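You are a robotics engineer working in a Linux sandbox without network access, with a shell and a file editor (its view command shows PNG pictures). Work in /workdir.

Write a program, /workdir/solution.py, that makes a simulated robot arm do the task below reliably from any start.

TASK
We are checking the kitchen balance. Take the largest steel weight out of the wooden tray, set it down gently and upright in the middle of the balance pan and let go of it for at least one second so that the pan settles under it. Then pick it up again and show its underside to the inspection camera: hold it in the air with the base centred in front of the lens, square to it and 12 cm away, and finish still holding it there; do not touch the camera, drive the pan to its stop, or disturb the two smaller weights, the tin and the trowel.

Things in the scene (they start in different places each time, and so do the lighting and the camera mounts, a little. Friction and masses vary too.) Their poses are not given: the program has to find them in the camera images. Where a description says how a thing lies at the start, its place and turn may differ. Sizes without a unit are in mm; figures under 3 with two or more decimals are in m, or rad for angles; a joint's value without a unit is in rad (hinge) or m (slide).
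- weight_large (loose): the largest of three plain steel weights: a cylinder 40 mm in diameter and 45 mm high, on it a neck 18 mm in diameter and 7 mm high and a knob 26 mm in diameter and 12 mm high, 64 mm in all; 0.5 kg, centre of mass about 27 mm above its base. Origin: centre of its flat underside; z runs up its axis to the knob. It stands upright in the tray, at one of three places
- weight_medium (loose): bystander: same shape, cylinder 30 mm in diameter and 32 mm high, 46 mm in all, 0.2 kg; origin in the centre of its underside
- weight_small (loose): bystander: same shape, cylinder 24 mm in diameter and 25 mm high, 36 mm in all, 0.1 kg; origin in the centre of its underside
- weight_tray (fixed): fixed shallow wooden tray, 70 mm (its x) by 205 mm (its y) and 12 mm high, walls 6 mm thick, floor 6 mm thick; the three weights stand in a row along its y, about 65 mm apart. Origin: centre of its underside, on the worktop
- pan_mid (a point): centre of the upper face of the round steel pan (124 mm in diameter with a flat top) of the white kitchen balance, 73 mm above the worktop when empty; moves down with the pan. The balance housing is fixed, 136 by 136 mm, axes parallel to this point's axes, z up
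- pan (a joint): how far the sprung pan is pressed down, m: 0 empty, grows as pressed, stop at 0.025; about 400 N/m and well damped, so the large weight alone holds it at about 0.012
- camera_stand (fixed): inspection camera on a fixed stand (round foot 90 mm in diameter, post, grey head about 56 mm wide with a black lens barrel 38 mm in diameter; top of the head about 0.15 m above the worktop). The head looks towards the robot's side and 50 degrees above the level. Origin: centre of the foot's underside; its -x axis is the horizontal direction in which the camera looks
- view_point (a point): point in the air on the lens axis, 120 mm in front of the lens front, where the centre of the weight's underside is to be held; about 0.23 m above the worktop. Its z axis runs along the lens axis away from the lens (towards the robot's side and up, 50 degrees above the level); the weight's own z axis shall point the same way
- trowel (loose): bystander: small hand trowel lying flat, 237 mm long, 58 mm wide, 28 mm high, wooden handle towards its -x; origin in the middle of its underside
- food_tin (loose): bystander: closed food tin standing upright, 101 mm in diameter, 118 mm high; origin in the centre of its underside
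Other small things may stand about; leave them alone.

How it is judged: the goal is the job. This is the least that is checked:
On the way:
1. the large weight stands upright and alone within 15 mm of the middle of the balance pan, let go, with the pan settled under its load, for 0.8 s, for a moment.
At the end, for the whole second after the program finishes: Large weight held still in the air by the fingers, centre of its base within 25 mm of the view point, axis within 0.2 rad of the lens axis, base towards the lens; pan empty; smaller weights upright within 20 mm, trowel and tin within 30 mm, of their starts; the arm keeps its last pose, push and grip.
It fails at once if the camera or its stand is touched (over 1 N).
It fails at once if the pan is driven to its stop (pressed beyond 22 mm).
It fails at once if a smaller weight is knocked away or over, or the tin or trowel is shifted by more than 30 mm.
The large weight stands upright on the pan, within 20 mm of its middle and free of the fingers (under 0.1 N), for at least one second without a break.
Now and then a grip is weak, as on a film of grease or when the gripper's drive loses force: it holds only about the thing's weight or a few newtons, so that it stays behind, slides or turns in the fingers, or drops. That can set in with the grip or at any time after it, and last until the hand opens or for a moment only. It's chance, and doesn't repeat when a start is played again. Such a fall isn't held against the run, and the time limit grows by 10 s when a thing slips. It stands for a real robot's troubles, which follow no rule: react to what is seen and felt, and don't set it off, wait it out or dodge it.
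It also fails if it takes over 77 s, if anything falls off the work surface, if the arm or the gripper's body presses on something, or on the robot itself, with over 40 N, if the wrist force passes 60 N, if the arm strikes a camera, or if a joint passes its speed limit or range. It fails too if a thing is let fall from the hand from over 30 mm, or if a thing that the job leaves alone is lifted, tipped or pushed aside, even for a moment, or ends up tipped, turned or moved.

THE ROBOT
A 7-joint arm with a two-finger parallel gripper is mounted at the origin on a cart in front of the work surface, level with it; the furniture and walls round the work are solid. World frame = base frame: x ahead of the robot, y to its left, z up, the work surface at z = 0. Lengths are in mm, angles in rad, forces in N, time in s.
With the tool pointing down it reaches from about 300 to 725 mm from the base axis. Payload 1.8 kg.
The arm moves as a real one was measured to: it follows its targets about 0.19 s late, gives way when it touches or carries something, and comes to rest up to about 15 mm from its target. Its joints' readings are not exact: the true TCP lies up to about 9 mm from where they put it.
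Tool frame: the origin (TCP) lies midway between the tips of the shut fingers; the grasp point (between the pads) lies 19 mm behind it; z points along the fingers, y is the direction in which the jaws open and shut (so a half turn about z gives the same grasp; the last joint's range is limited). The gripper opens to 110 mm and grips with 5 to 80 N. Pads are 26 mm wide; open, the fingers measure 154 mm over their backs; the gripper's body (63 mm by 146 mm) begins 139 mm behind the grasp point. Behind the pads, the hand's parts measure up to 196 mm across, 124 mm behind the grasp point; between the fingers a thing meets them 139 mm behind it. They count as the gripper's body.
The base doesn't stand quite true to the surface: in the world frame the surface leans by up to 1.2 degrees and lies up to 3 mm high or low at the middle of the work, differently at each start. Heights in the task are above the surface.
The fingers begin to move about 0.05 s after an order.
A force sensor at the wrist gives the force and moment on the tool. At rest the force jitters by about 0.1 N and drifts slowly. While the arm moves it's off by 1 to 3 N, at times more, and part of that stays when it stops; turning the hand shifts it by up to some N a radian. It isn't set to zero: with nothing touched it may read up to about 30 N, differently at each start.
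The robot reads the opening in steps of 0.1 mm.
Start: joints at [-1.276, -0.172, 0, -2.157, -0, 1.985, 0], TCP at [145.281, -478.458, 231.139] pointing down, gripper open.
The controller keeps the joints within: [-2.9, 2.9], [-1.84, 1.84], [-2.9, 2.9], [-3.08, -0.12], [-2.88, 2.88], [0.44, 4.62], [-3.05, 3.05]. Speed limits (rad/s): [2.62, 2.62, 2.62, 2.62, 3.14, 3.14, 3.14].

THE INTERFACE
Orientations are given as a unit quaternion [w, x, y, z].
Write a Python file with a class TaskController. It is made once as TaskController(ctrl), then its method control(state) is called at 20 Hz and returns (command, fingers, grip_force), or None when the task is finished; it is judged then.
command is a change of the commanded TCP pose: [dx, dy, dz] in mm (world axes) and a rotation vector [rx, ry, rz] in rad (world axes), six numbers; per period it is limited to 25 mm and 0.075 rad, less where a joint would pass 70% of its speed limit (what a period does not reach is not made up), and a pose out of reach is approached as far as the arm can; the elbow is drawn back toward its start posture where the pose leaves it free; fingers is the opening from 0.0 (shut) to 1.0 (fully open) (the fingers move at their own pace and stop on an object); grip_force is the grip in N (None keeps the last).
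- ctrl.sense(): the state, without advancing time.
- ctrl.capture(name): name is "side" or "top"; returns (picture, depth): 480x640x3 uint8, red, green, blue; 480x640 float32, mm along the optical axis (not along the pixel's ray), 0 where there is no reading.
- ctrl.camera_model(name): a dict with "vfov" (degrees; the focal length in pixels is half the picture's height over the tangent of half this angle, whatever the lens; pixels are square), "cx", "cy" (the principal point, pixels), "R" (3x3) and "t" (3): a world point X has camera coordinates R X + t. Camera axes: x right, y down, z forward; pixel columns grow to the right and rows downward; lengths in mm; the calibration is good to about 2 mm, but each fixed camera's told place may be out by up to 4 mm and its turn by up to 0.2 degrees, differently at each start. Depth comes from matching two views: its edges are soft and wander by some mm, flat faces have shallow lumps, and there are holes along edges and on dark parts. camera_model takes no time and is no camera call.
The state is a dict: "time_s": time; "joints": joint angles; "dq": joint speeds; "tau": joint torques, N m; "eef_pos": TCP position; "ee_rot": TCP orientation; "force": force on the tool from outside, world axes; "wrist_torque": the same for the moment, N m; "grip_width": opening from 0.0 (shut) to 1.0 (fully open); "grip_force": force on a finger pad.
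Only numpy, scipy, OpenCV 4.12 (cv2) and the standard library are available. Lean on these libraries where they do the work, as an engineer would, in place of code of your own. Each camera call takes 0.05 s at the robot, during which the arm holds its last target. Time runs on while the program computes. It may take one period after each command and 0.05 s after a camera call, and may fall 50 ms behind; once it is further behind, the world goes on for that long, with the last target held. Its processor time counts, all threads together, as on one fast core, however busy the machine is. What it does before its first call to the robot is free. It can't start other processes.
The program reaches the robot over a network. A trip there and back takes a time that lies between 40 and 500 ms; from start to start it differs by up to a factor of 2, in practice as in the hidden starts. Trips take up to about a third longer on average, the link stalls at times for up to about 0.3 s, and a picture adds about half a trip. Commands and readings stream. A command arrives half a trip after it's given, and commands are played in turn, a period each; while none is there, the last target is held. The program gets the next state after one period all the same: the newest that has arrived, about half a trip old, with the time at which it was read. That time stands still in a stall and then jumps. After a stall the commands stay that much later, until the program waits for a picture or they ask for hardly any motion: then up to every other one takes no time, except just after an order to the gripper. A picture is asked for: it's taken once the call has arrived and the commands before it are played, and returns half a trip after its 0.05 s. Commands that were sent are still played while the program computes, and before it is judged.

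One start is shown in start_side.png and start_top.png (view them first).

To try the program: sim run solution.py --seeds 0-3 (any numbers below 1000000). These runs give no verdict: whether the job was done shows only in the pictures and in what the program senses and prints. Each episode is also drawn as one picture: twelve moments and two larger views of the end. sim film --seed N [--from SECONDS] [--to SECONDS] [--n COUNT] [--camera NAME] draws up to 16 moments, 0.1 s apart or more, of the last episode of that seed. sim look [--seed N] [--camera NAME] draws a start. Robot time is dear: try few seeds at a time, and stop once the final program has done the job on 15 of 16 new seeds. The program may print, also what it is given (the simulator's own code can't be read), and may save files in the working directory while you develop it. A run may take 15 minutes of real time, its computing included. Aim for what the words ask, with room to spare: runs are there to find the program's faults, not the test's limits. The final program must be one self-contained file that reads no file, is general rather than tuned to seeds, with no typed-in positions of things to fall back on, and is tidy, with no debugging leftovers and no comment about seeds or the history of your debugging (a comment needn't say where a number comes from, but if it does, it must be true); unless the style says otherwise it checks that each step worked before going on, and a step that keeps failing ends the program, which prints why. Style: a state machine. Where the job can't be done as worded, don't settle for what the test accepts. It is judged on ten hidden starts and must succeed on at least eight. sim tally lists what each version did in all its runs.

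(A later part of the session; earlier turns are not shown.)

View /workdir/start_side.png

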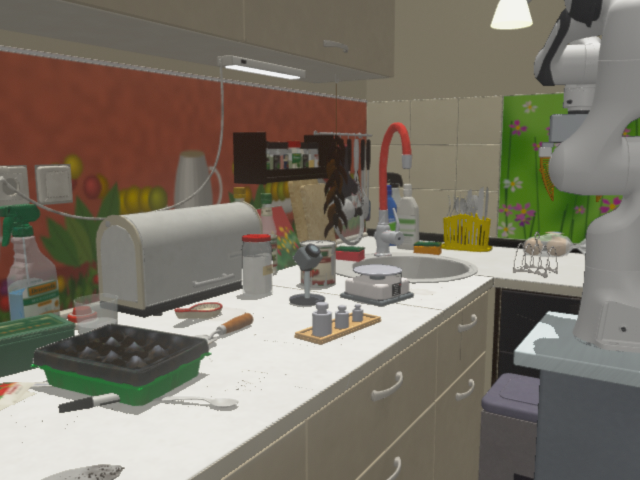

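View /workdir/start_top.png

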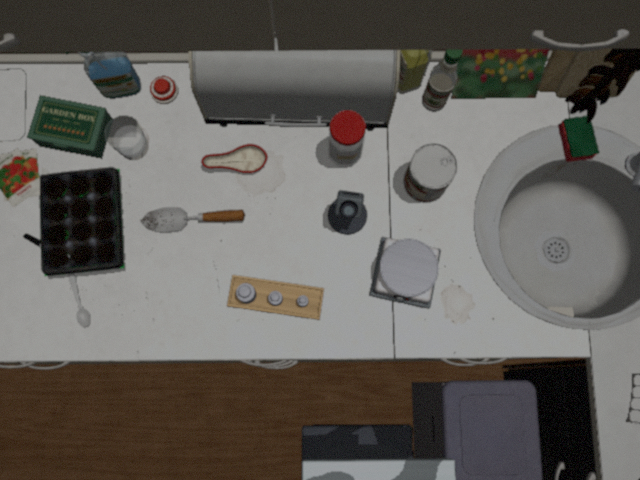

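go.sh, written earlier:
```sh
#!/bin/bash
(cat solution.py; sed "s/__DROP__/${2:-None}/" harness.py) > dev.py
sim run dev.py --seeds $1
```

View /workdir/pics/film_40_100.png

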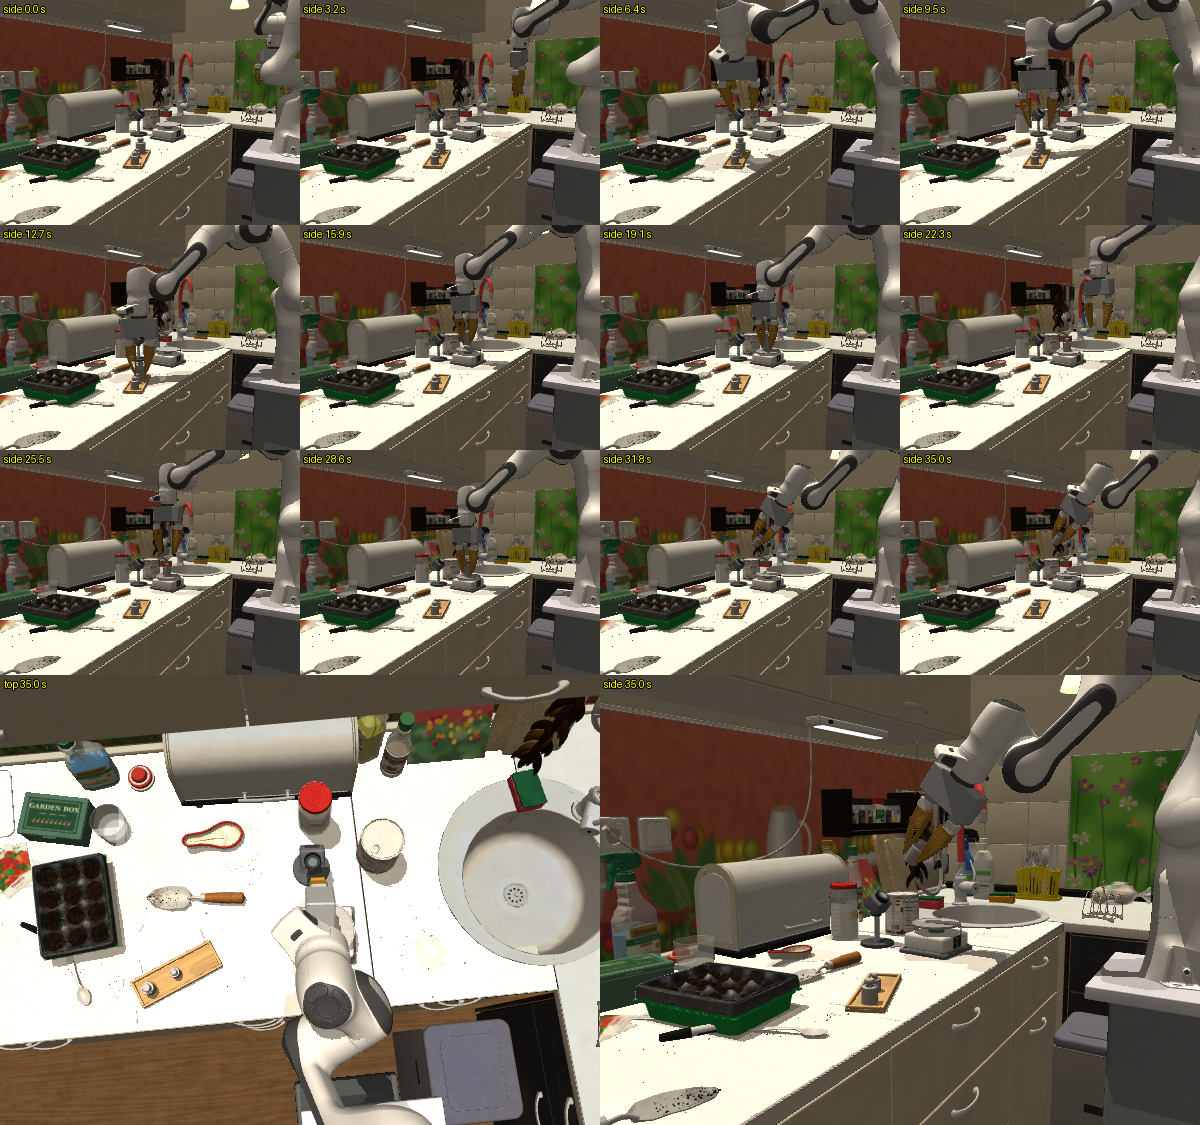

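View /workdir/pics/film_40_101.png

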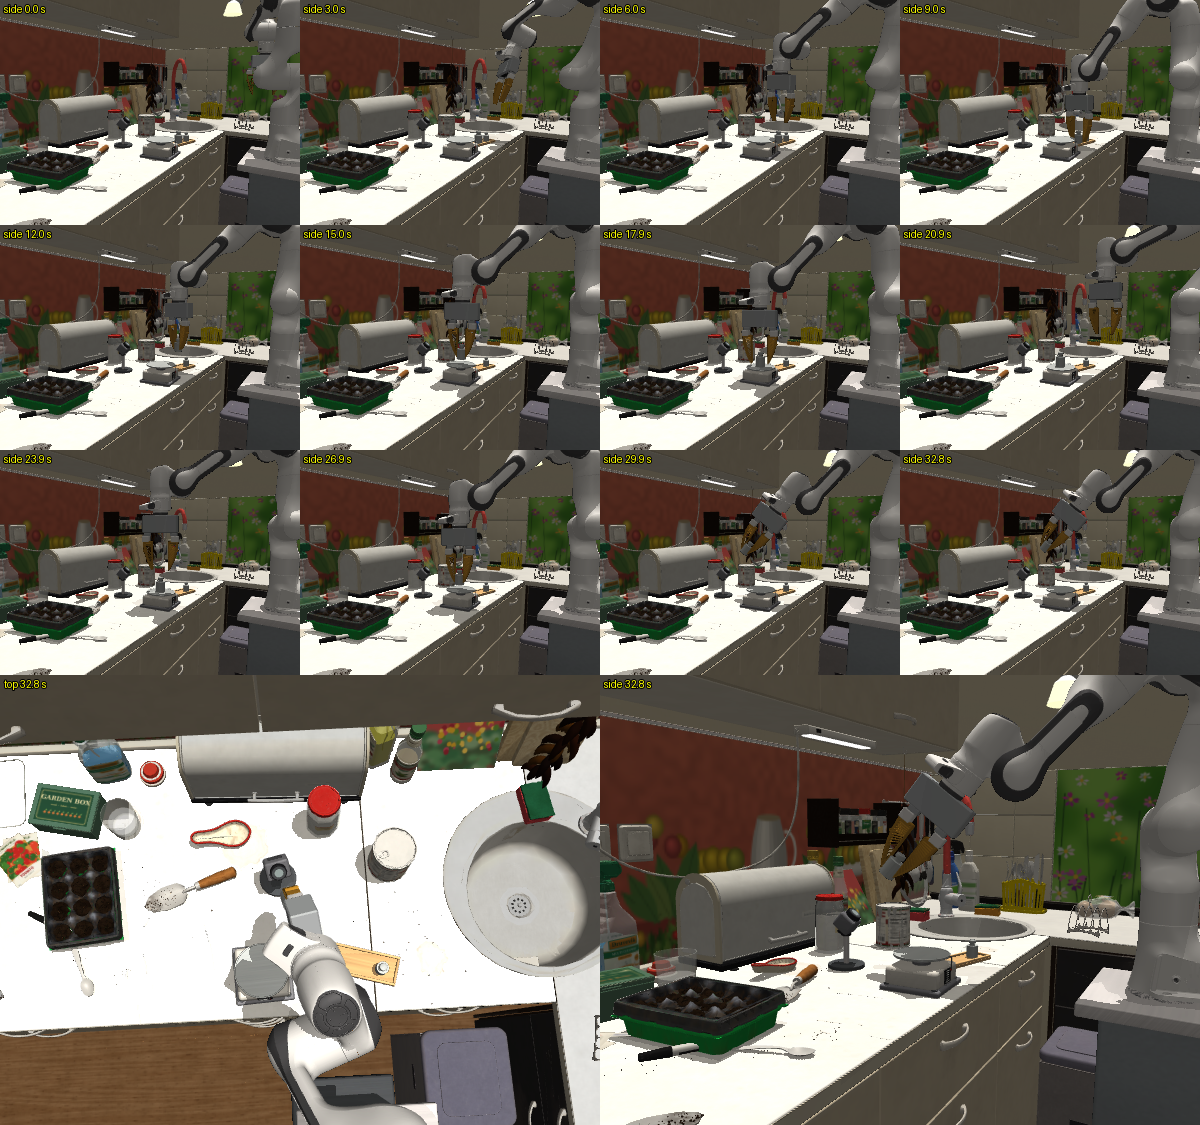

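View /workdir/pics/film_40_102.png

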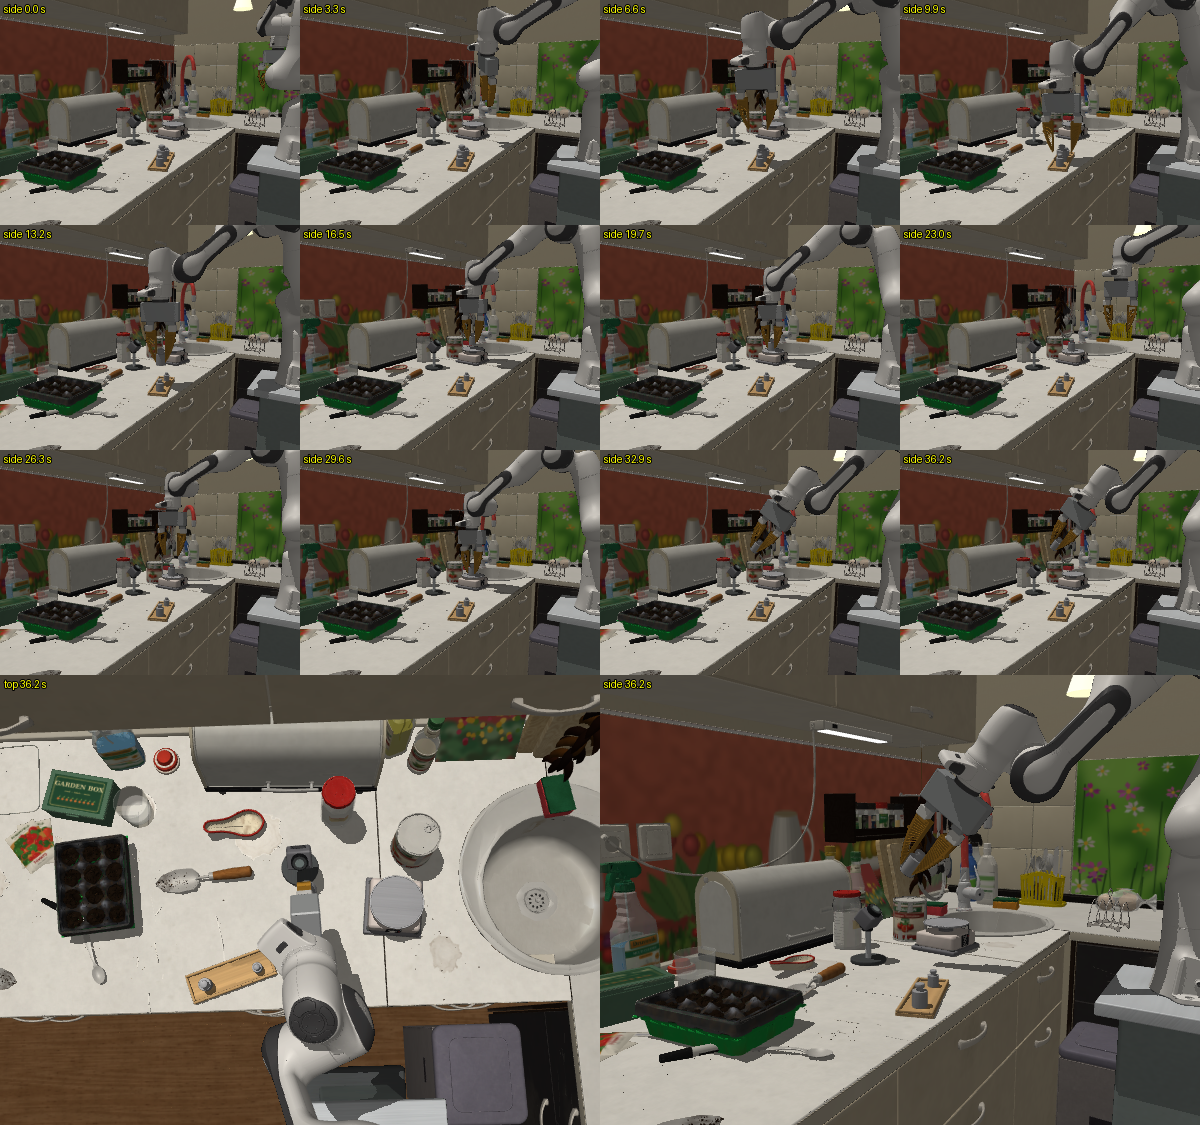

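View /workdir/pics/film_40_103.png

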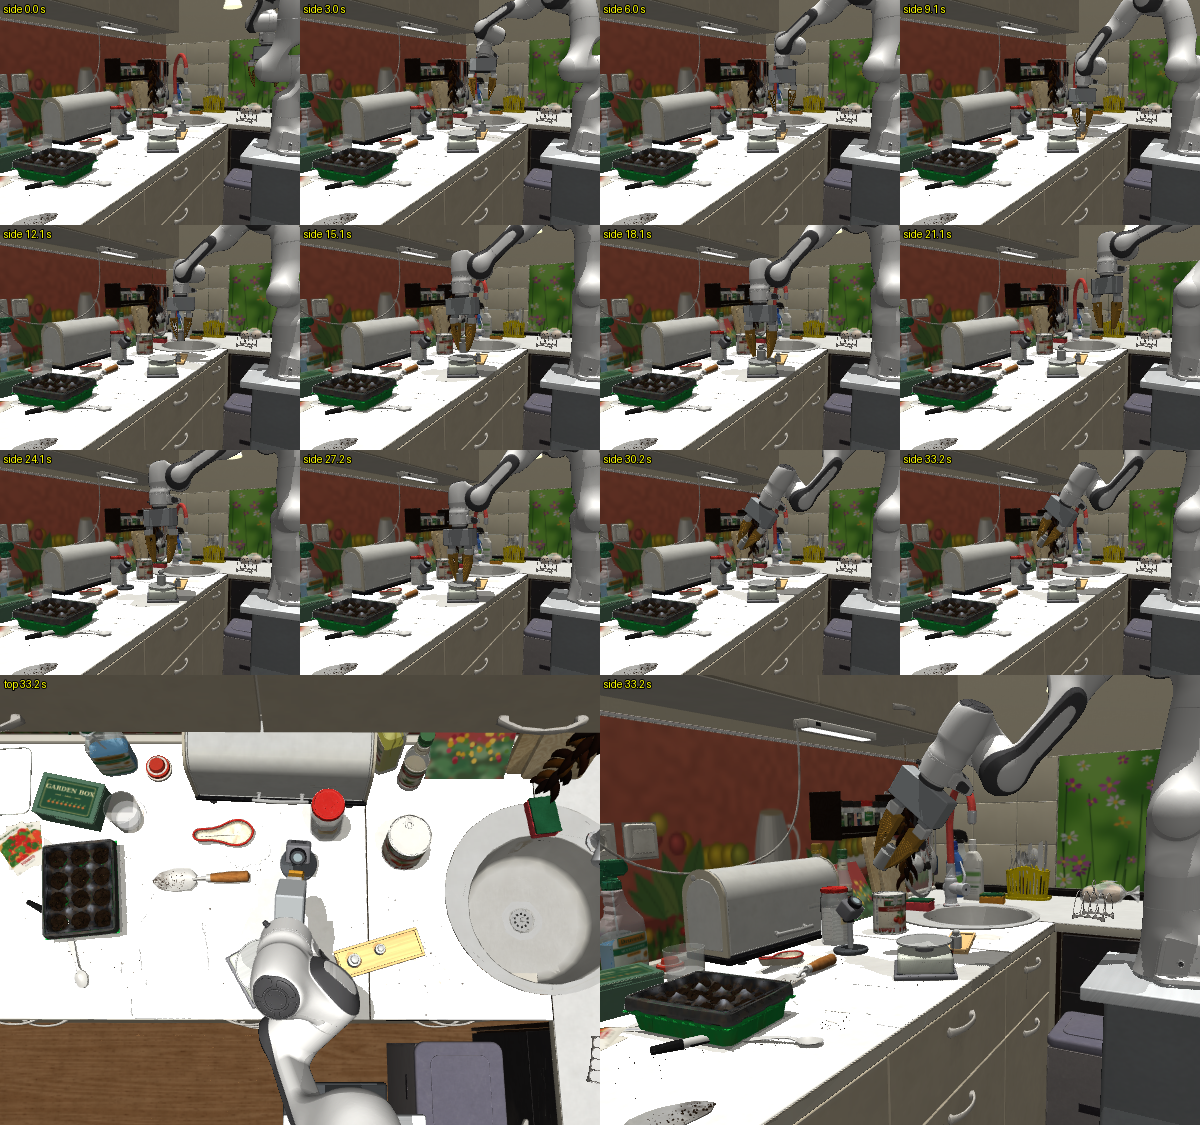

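```bash
cd /workdir && sim run solution.py --seeds 104-107
```

```text
seed 104: ran (34.89 s, 1.13 s of it while the program computed)
  peaks (forces smoothed over 0.04 s; joint_speed as a share of its limit): {'wrist_N': 6.09, 'joint_speed': 0.4}
  printed:
     22.4 s  weighed: 6.6 mm from the middle, pan down by 11.7 mm
     33.5 s  showing the base: 2.3 mm from the view point, 0.03 rad off the axis
seed 105: ran (34.15 s, 1.13 s of it while the program computed)
  peaks (forces smoothed over 0.04 s; joint_speed as a share of its limit): {'wrist_N': 6.23, 'joint_speed': 0.44}
  printed:
     21.4 s  weighed: 4.5 mm from the middle, pan down by 11.5 mm
     32.7 s  showing the base: 3.8 mm from the view point, 0.03 rad off the axis
seed 106: ran (34.75 s, 1.14 s of it while the program computed)
  peaks (forces smoothed over 0.04 s; joint_speed as a share of its limit): {'wrist_N': 6.22, 'joint_speed': 0.45}
  printed:
     21.8 s  weighed: 3.7 mm from the middle, pan down by 11.7 mm
     33.4 s  showing the base: 3.0 mm from the view point, 0.03 rad off the axis
seed 107: ran (31.99 s, 0.89 s of it while the program computed)
  peaks (forces smoothed over 0.04 s; joint_speed as a share of its limit): {'wrist_N': 6.11, 'joint_speed': 0.46}
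  printed:
     20.4 s  weighed: 5.2 mm from the middle, pan down by 12.4 mm
     30.6 s  showing the base: 2.5 mm from the view point, 0.03 rad off the axis
seed 104 drawn, picture: /workdir/pics/film_44_104.png
seed 105 drawn, picture: /workdir/pics/film_44_105.png
seed 106 drawn, picture: /workdir/pics/film_44_106.png
seed 107 drawn, picture: /workdir/pics/film_44_107.png
4 run
```

View /workdir/pics/film_44_104.png

View /workdir/pics/film_44_105.png

View /workdir/pics/film_44_106.png

View /workdir/pics/film_44_107.png

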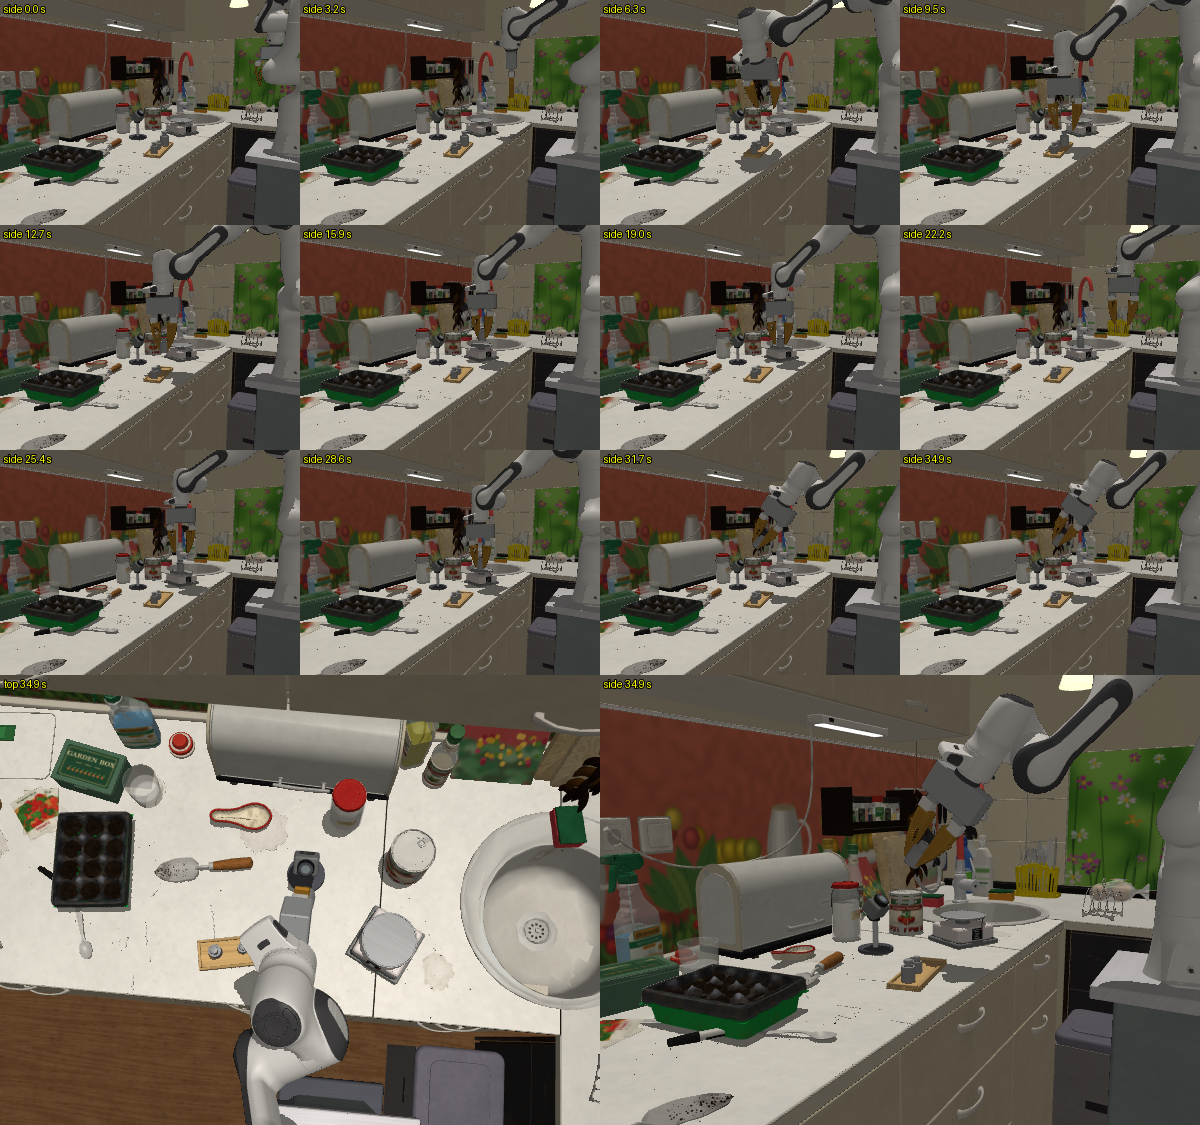

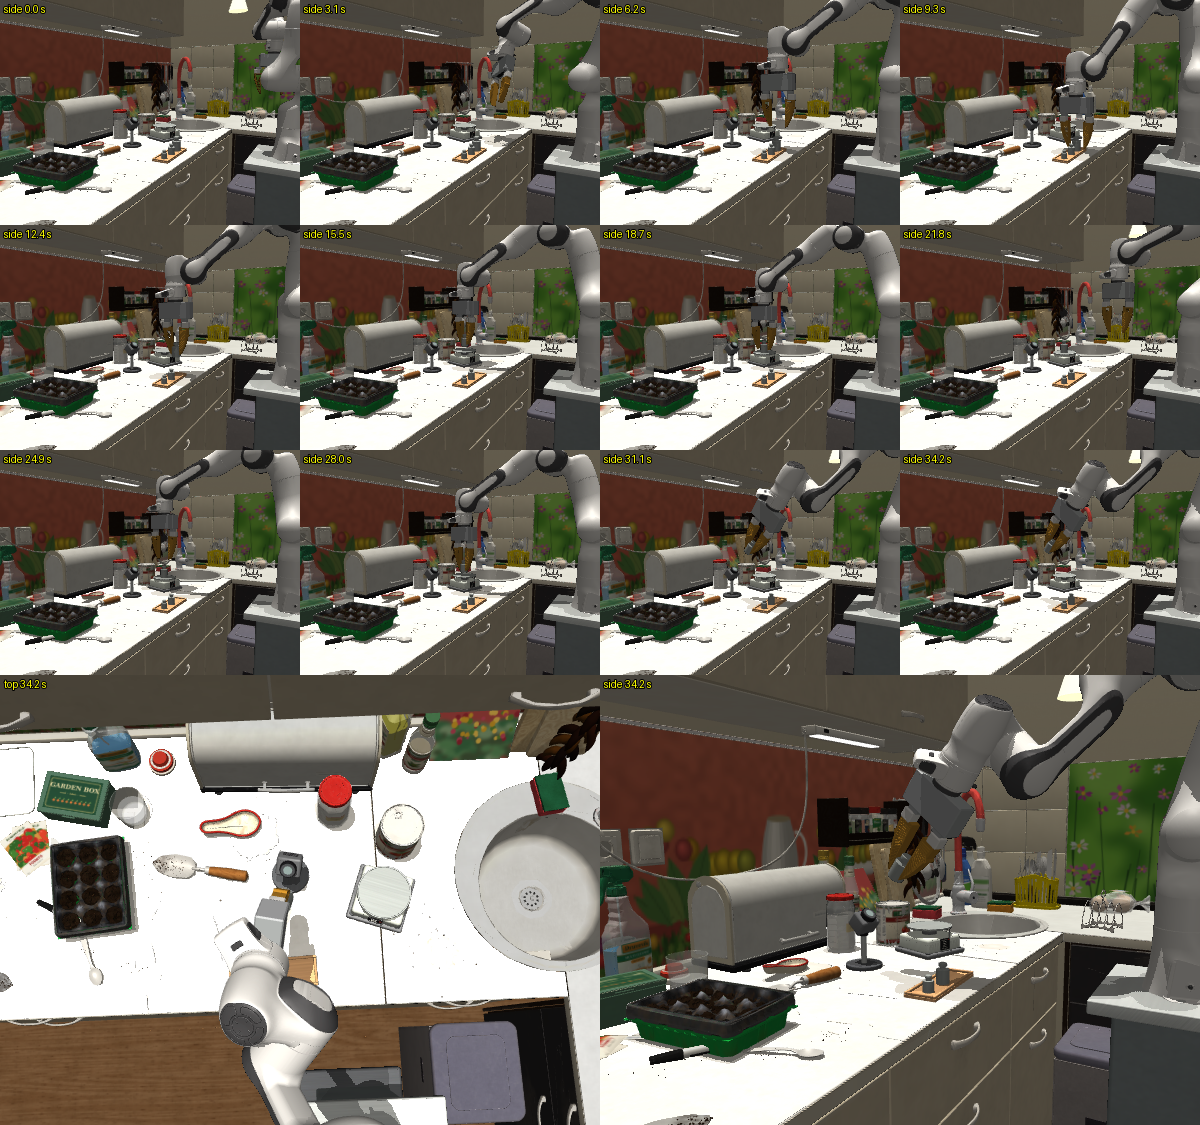

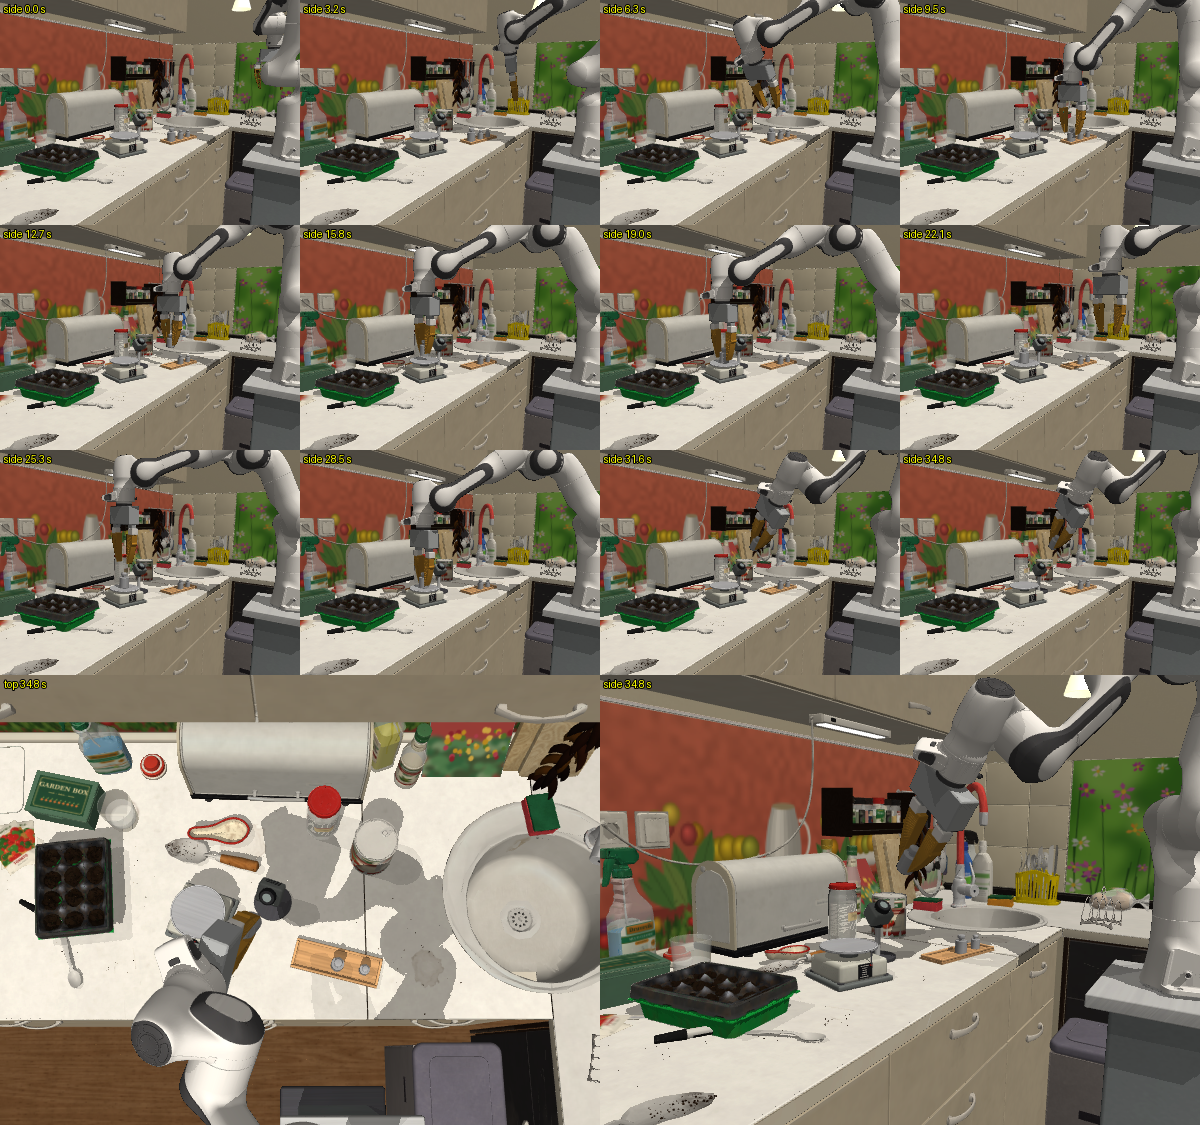

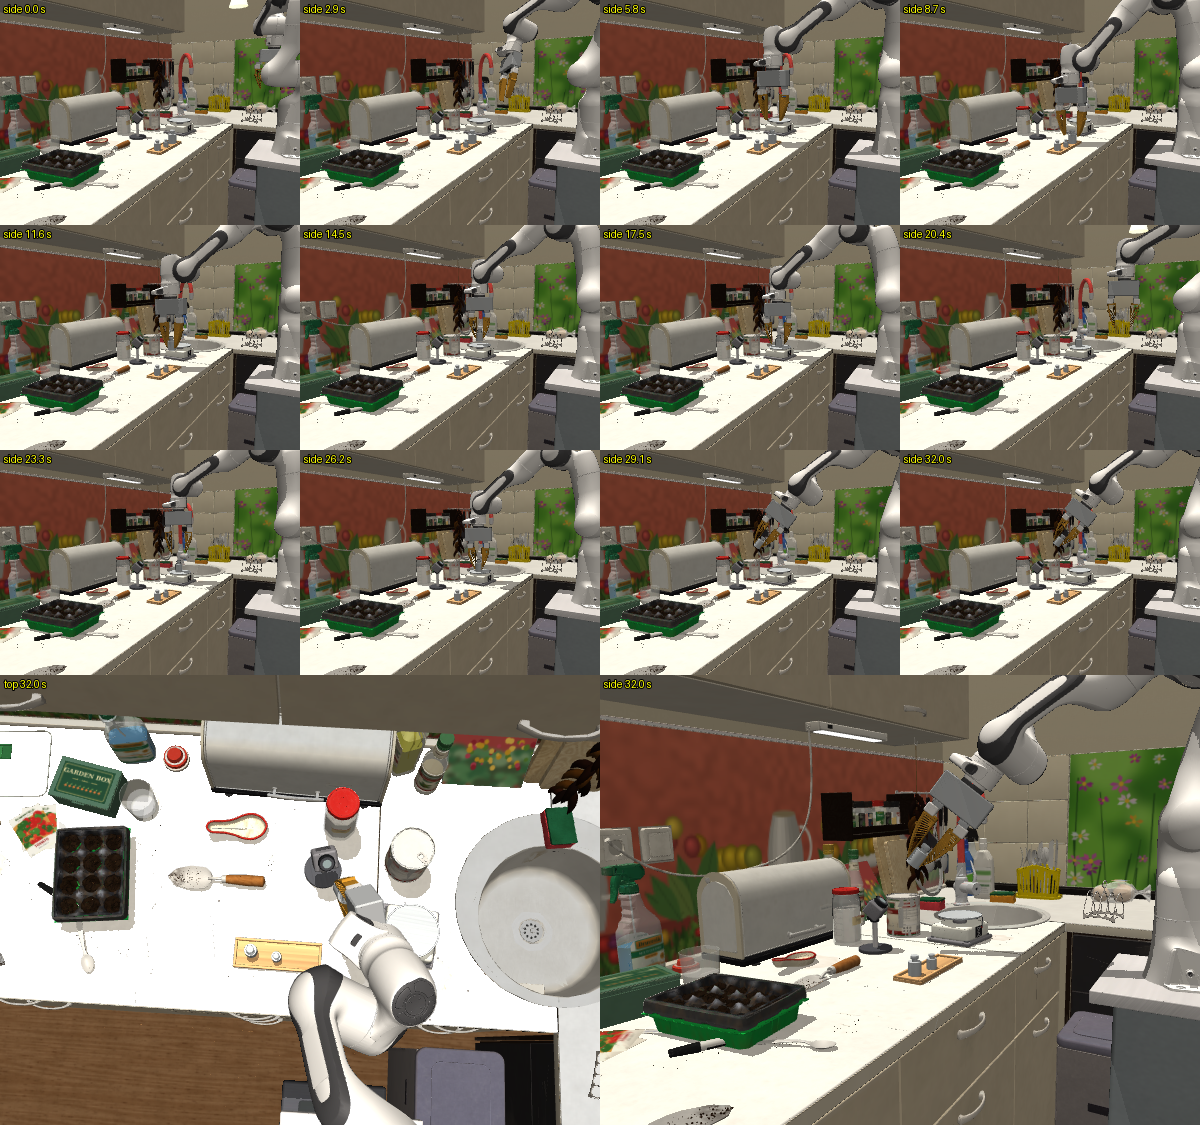

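```bash
cd /workdir && sim run solution.py --seeds 108-111
```

```text
seed 108: ran (40.75 s, 1.13 s of it while the program computed)
  peaks (forces smoothed over 0.04 s; joint_speed as a share of its limit): {'wrist_N': 5.89, 'joint_speed': 0.41}
  printed:
     10.7 s  the grip feels weak
     12.3 s  the grip feels weak
     25.1 s  weighed: 5.8 mm from the middle, pan down by 11.9 mm
     30.6 s  the grip feels weak
     39.3 s  showing the base: 2.2 mm from the view point, 0.03 rad off the axis
seed 109: ran (35.97 s, 1.26 s of it while the program computed)
  peaks (forces smoothed over 0.04 s; joint_speed as a share of its limit): {'wrist_N': 5.97, 'joint_speed': 0.45}
  printed:
     22.4 s  weighed: 3.1 mm from the middle, pan down by 12.4 mm
     34.5 s  showing the base: 3.5 mm from the view point, 0.03 rad off the axis
seed 110: ran (33.75 s, 1.23 s of it while the program computed)
  peaks (forces smoothed over 0.04 s; joint_speed as a share of its limit): {'wrist_N': 5.91, 'joint_speed': 0.45}
  printed:
     20.4 s  weighed: 3.1 mm from the middle, pan down by 11.1 mm
     32.3 s  showing the base: 2.5 mm from the view point, 0.04 rad off the axis
seed 111: ran (33.31 s, 0.99 s of it while the program computed)
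  peaks (forces smoothed over 0.04 s; joint_speed as a share of its limit): {'wrist_N': 6.17, 'joint_speed': 0.38}
  printed:
     21.2 s  weighed: 4.3 mm from the middle, pan down by 11.9 mm
     31.9 s  showing the base: 2.9 mm from the view point, 0.03 rad off the axis
seed 108 drawn, picture: /workdir/pics/film_48_108.png
seed 109 drawn, picture: /workdir/pics/film_48_109.png
seed 110 drawn, picture: /workdir/pics/film_48_110.png
seed 111 drawn, picture: /workdir/pics/film_48_111.png
4 run
```

View /workdir/pics/film_48_108.png

View /workdir/pics/film_48_109.png

View /workdir/pics/film_48_110.png

View /workdir/pics/film_48_111.png

```bash
cd /workdir && cat go.sh harness.py lg.py; ls logs
```

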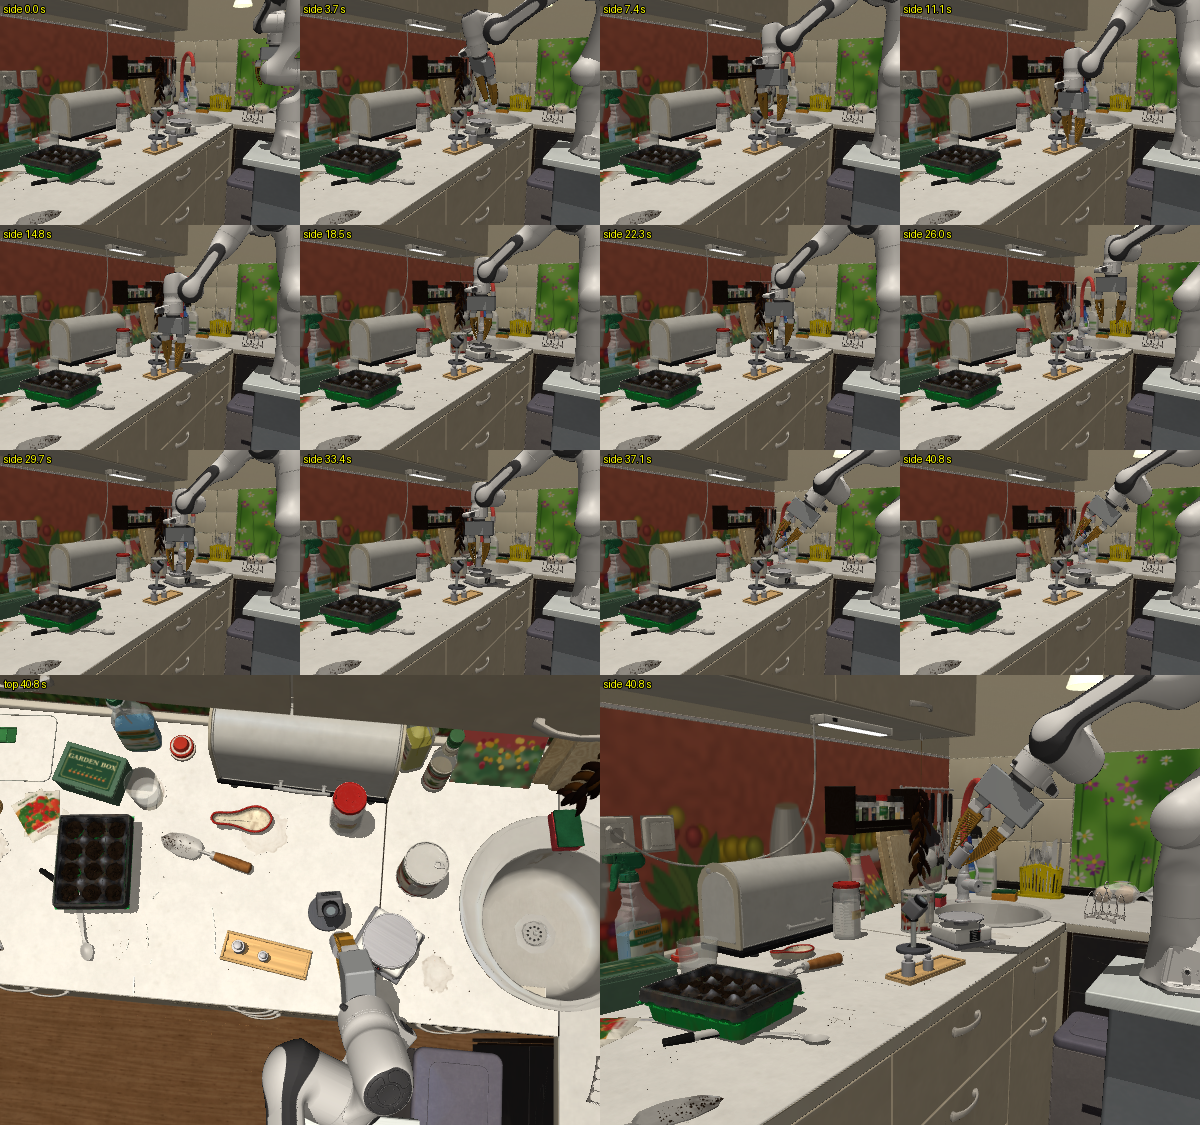

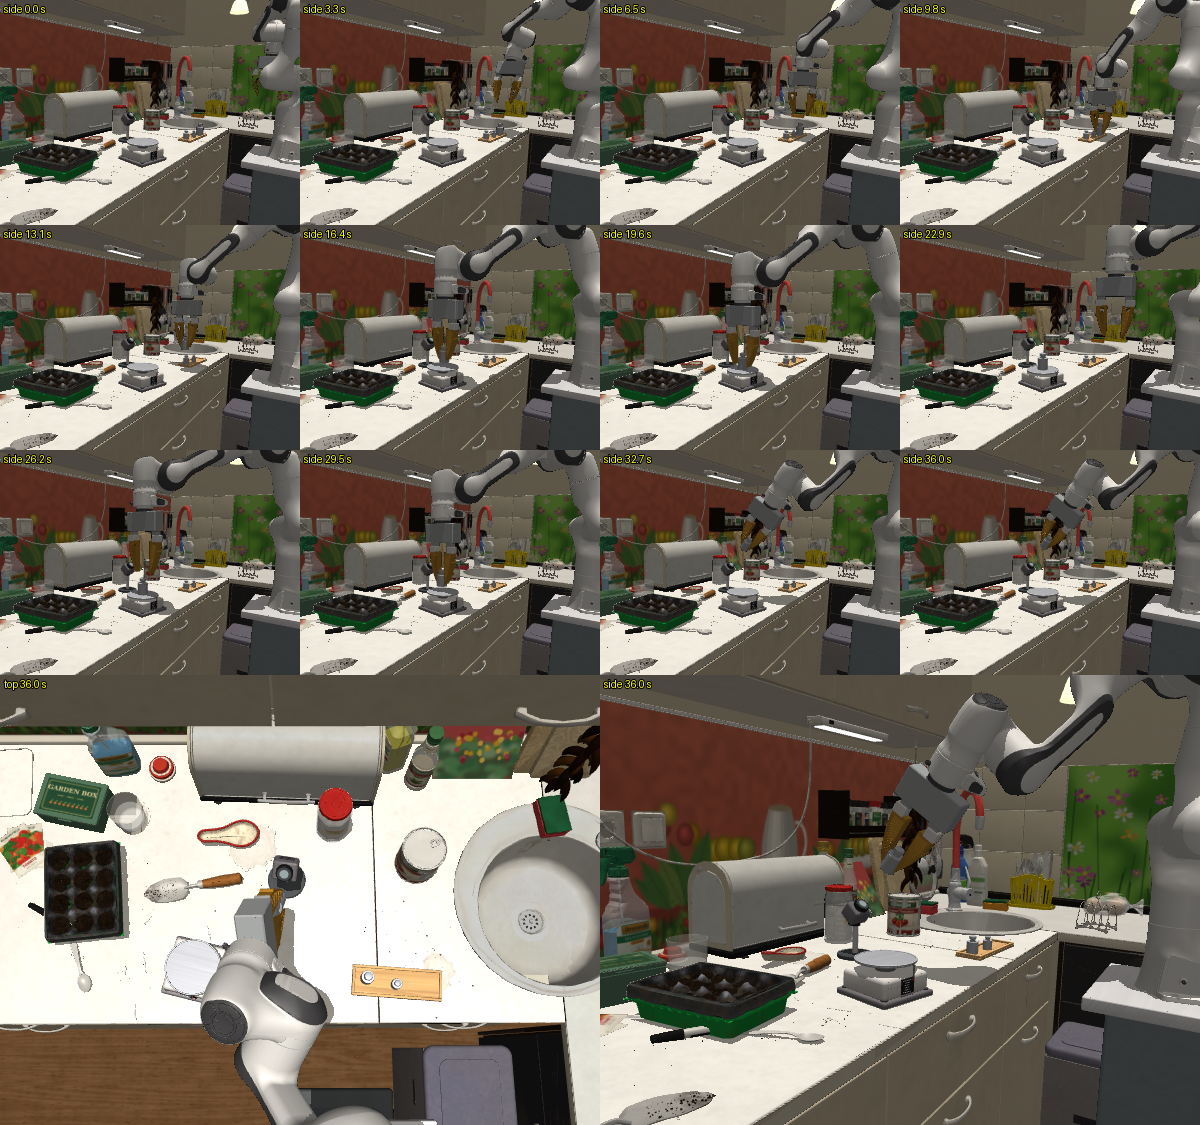

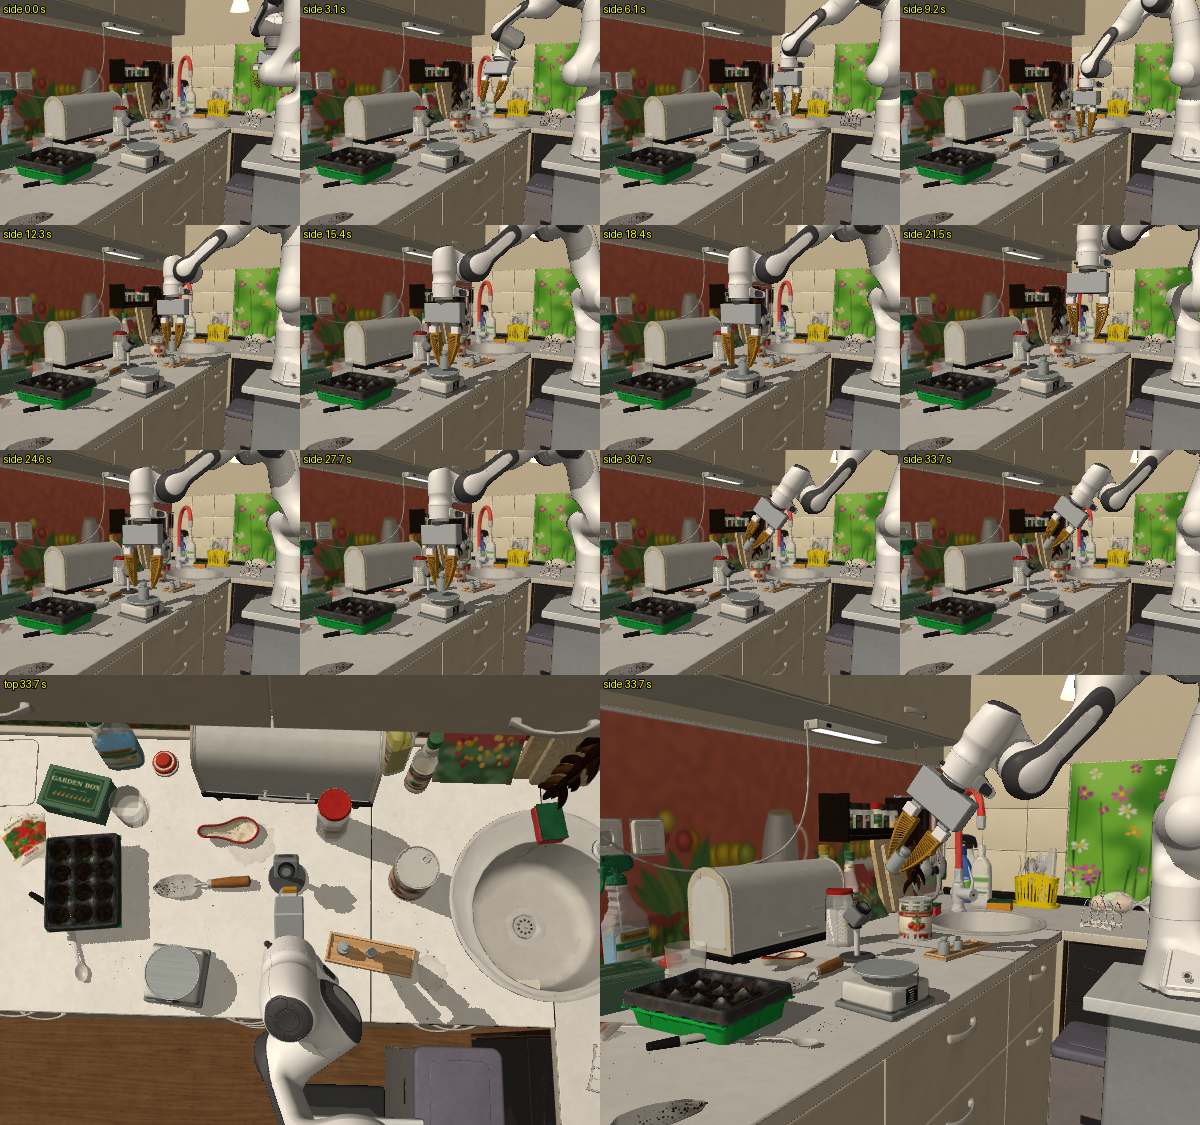

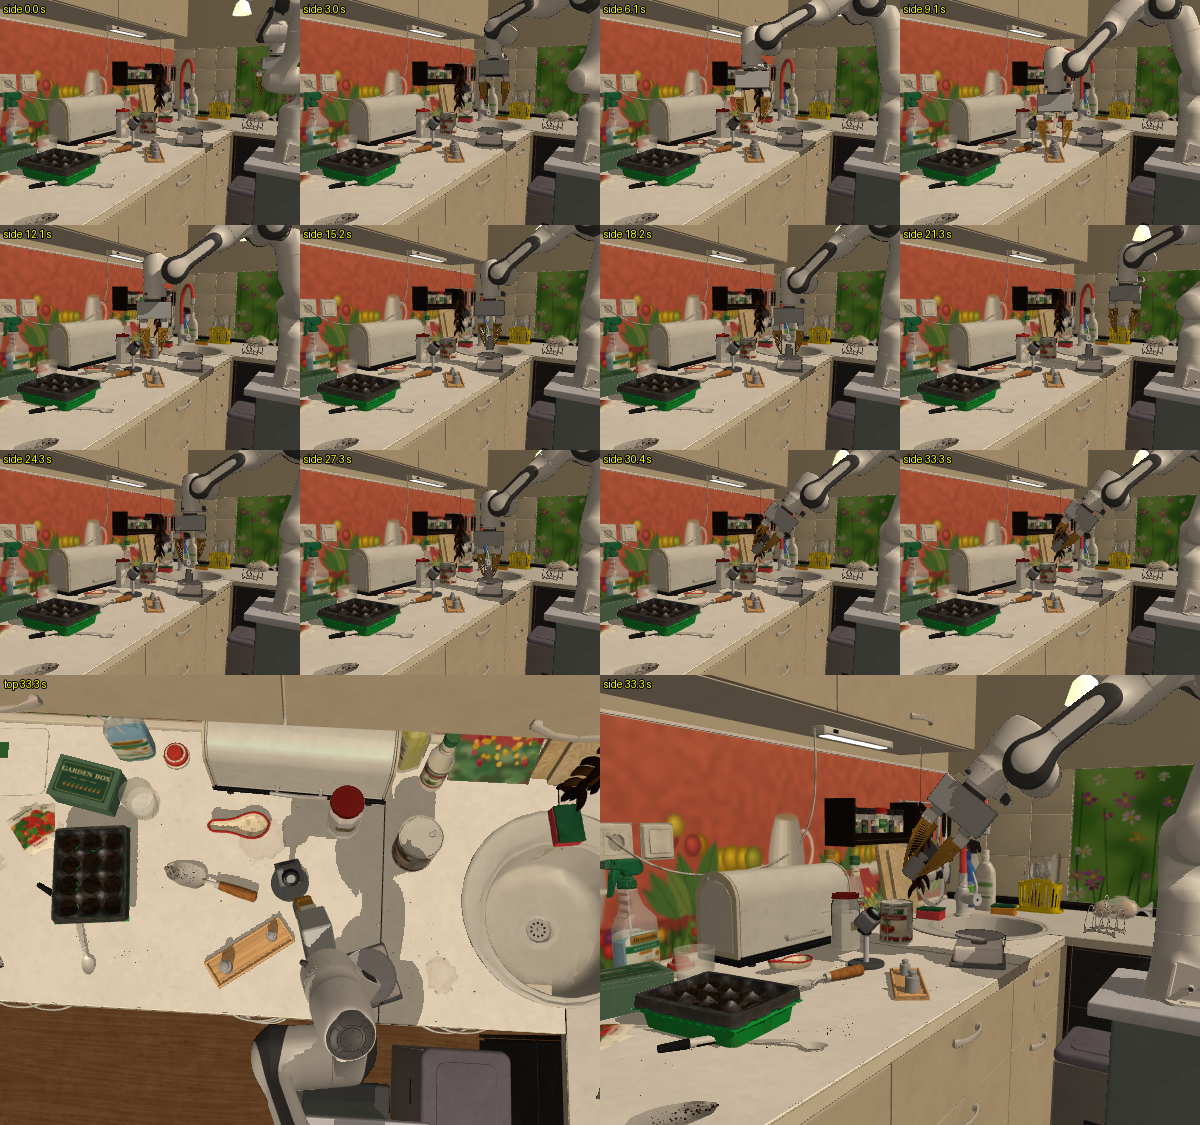

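```text
#!/bin/bash
(cat solution.py; sed "s/__DROP__/${2:-None}/" harness.py) > dev.py
sim run dev.py --seeds $1

import pickle, os, time as _time
_Base = TaskController
DROP = __DROP__
class TaskController(_Base):
    def __init__(s, c):
        super().__init__(c); s.log=[]; s.pics=[]; s.cur=None; s.since=0; s.tag=str(_time.time_ns()%10**7); s.weak=0; s.done=False
        for n in 'survey calibrate approach grip regrip lift carry set_down release locate show inspect recover'.split():
            def w(f=getattr(s,n),n=n):
                s.cur=n; s.since=0; s.trace.append(f"{n}@{s.arm.state['time_s']:.1f}"); return (yield from f())
            setattr(s,n,w)
        s.trace=[]
        cap=c.capture
        class C:
            def capture(_,n):
                f=cap(n); s.pics.append([s.cur,n,f,c.camera_model(n),c.sense(),s.arm.offset.copy(),None if s.hold is None else (s.hold.base,s.hold.axis)]); return f
            sense=staticmethod(c.sense); camera_model=staticmethod(c.camera_model)
        s.ctrl=C()
    def check_hold(s,*c,**k):
        r=super().check_hold(*c,**k); print('   hold',s.cur,s.hold.base.round(1),s.hold.axis.round(2),'off',s.arm.offset.round(1)); return r
    def control(s, st):
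        try: out=super().control(st)
        except Exception:
            s.dump(); raise
        a=s.arm; s.since+=1
        s.log.append((s.cur,st,a.reference.pos,a.sent.pos,a.opening))
        if out is None: s.dump(); return None
        if DROP and not s.done and s.cur==DROP[0] and s.since>=DROP[1]:
            s.done=True; s.weak=DROP[2]; print('   forced weak grip',st['time_s'])
        if s.weak>0:
            s.weak-=1; out=(out[0],DROP[3]/110,5)
        if st['time_s']>76: s.dump(); return None
        return out
    def dump(s):
        print(s.tag,'delay',round(s.arm.delay,2),' '.join(s.trace))
        g=[(l[1]['time_s'],l[0]) for l in s.log if l[4]==0 and l[0] not in('grip','release') and l[1]['grip_force']<35]
        if g: print('   low grip force',g[0],g[-1],len(g))
        pickle.dump((s.log,s.pics),open(f'/workdir/logs/r{s.tag}.pk','wb'))
import pickle,sys,numpy as np
np.set_printoptions(suppress=True)
log,pics=pickle.load(open(f'logs/r{sys.argv[1]}.pk','rb'))
a,b=map(float,sys.argv[2:4]);k=int(sys.argv[4]) if len(sys.argv)>4 else 3
for cur,st,ref,sent,op in log[::k]:
    if a<=st['time_s']<=b: print(f"{st['time_s']:.2f}",cur,ref.round(1),'err',(st['eef_pos']-ref).round(1),'trim',(sent-ref).round(1),'F',st['force'].round(1),round(st['grip_width']*110,1),round(st['grip_force'],1))
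ex.pk
r1028080.pk
r1861779.pk
r201082.pk
r2673900.pk
r2735556.pk
r3061160.pk
r3283887.pk
r3544721.pk
r3746212.pk
r4788105.pk
r5481747.pk
r5638979.pk
r5738290.pk
r5937513.pk
r6719279.pk
r6922858.pk
r7073277.pk
r7615645.pk
r8296726.pk
r8945565.pk
r9464781.pk
r9710124.pk
r9928706.pk
r9971744.pk
```

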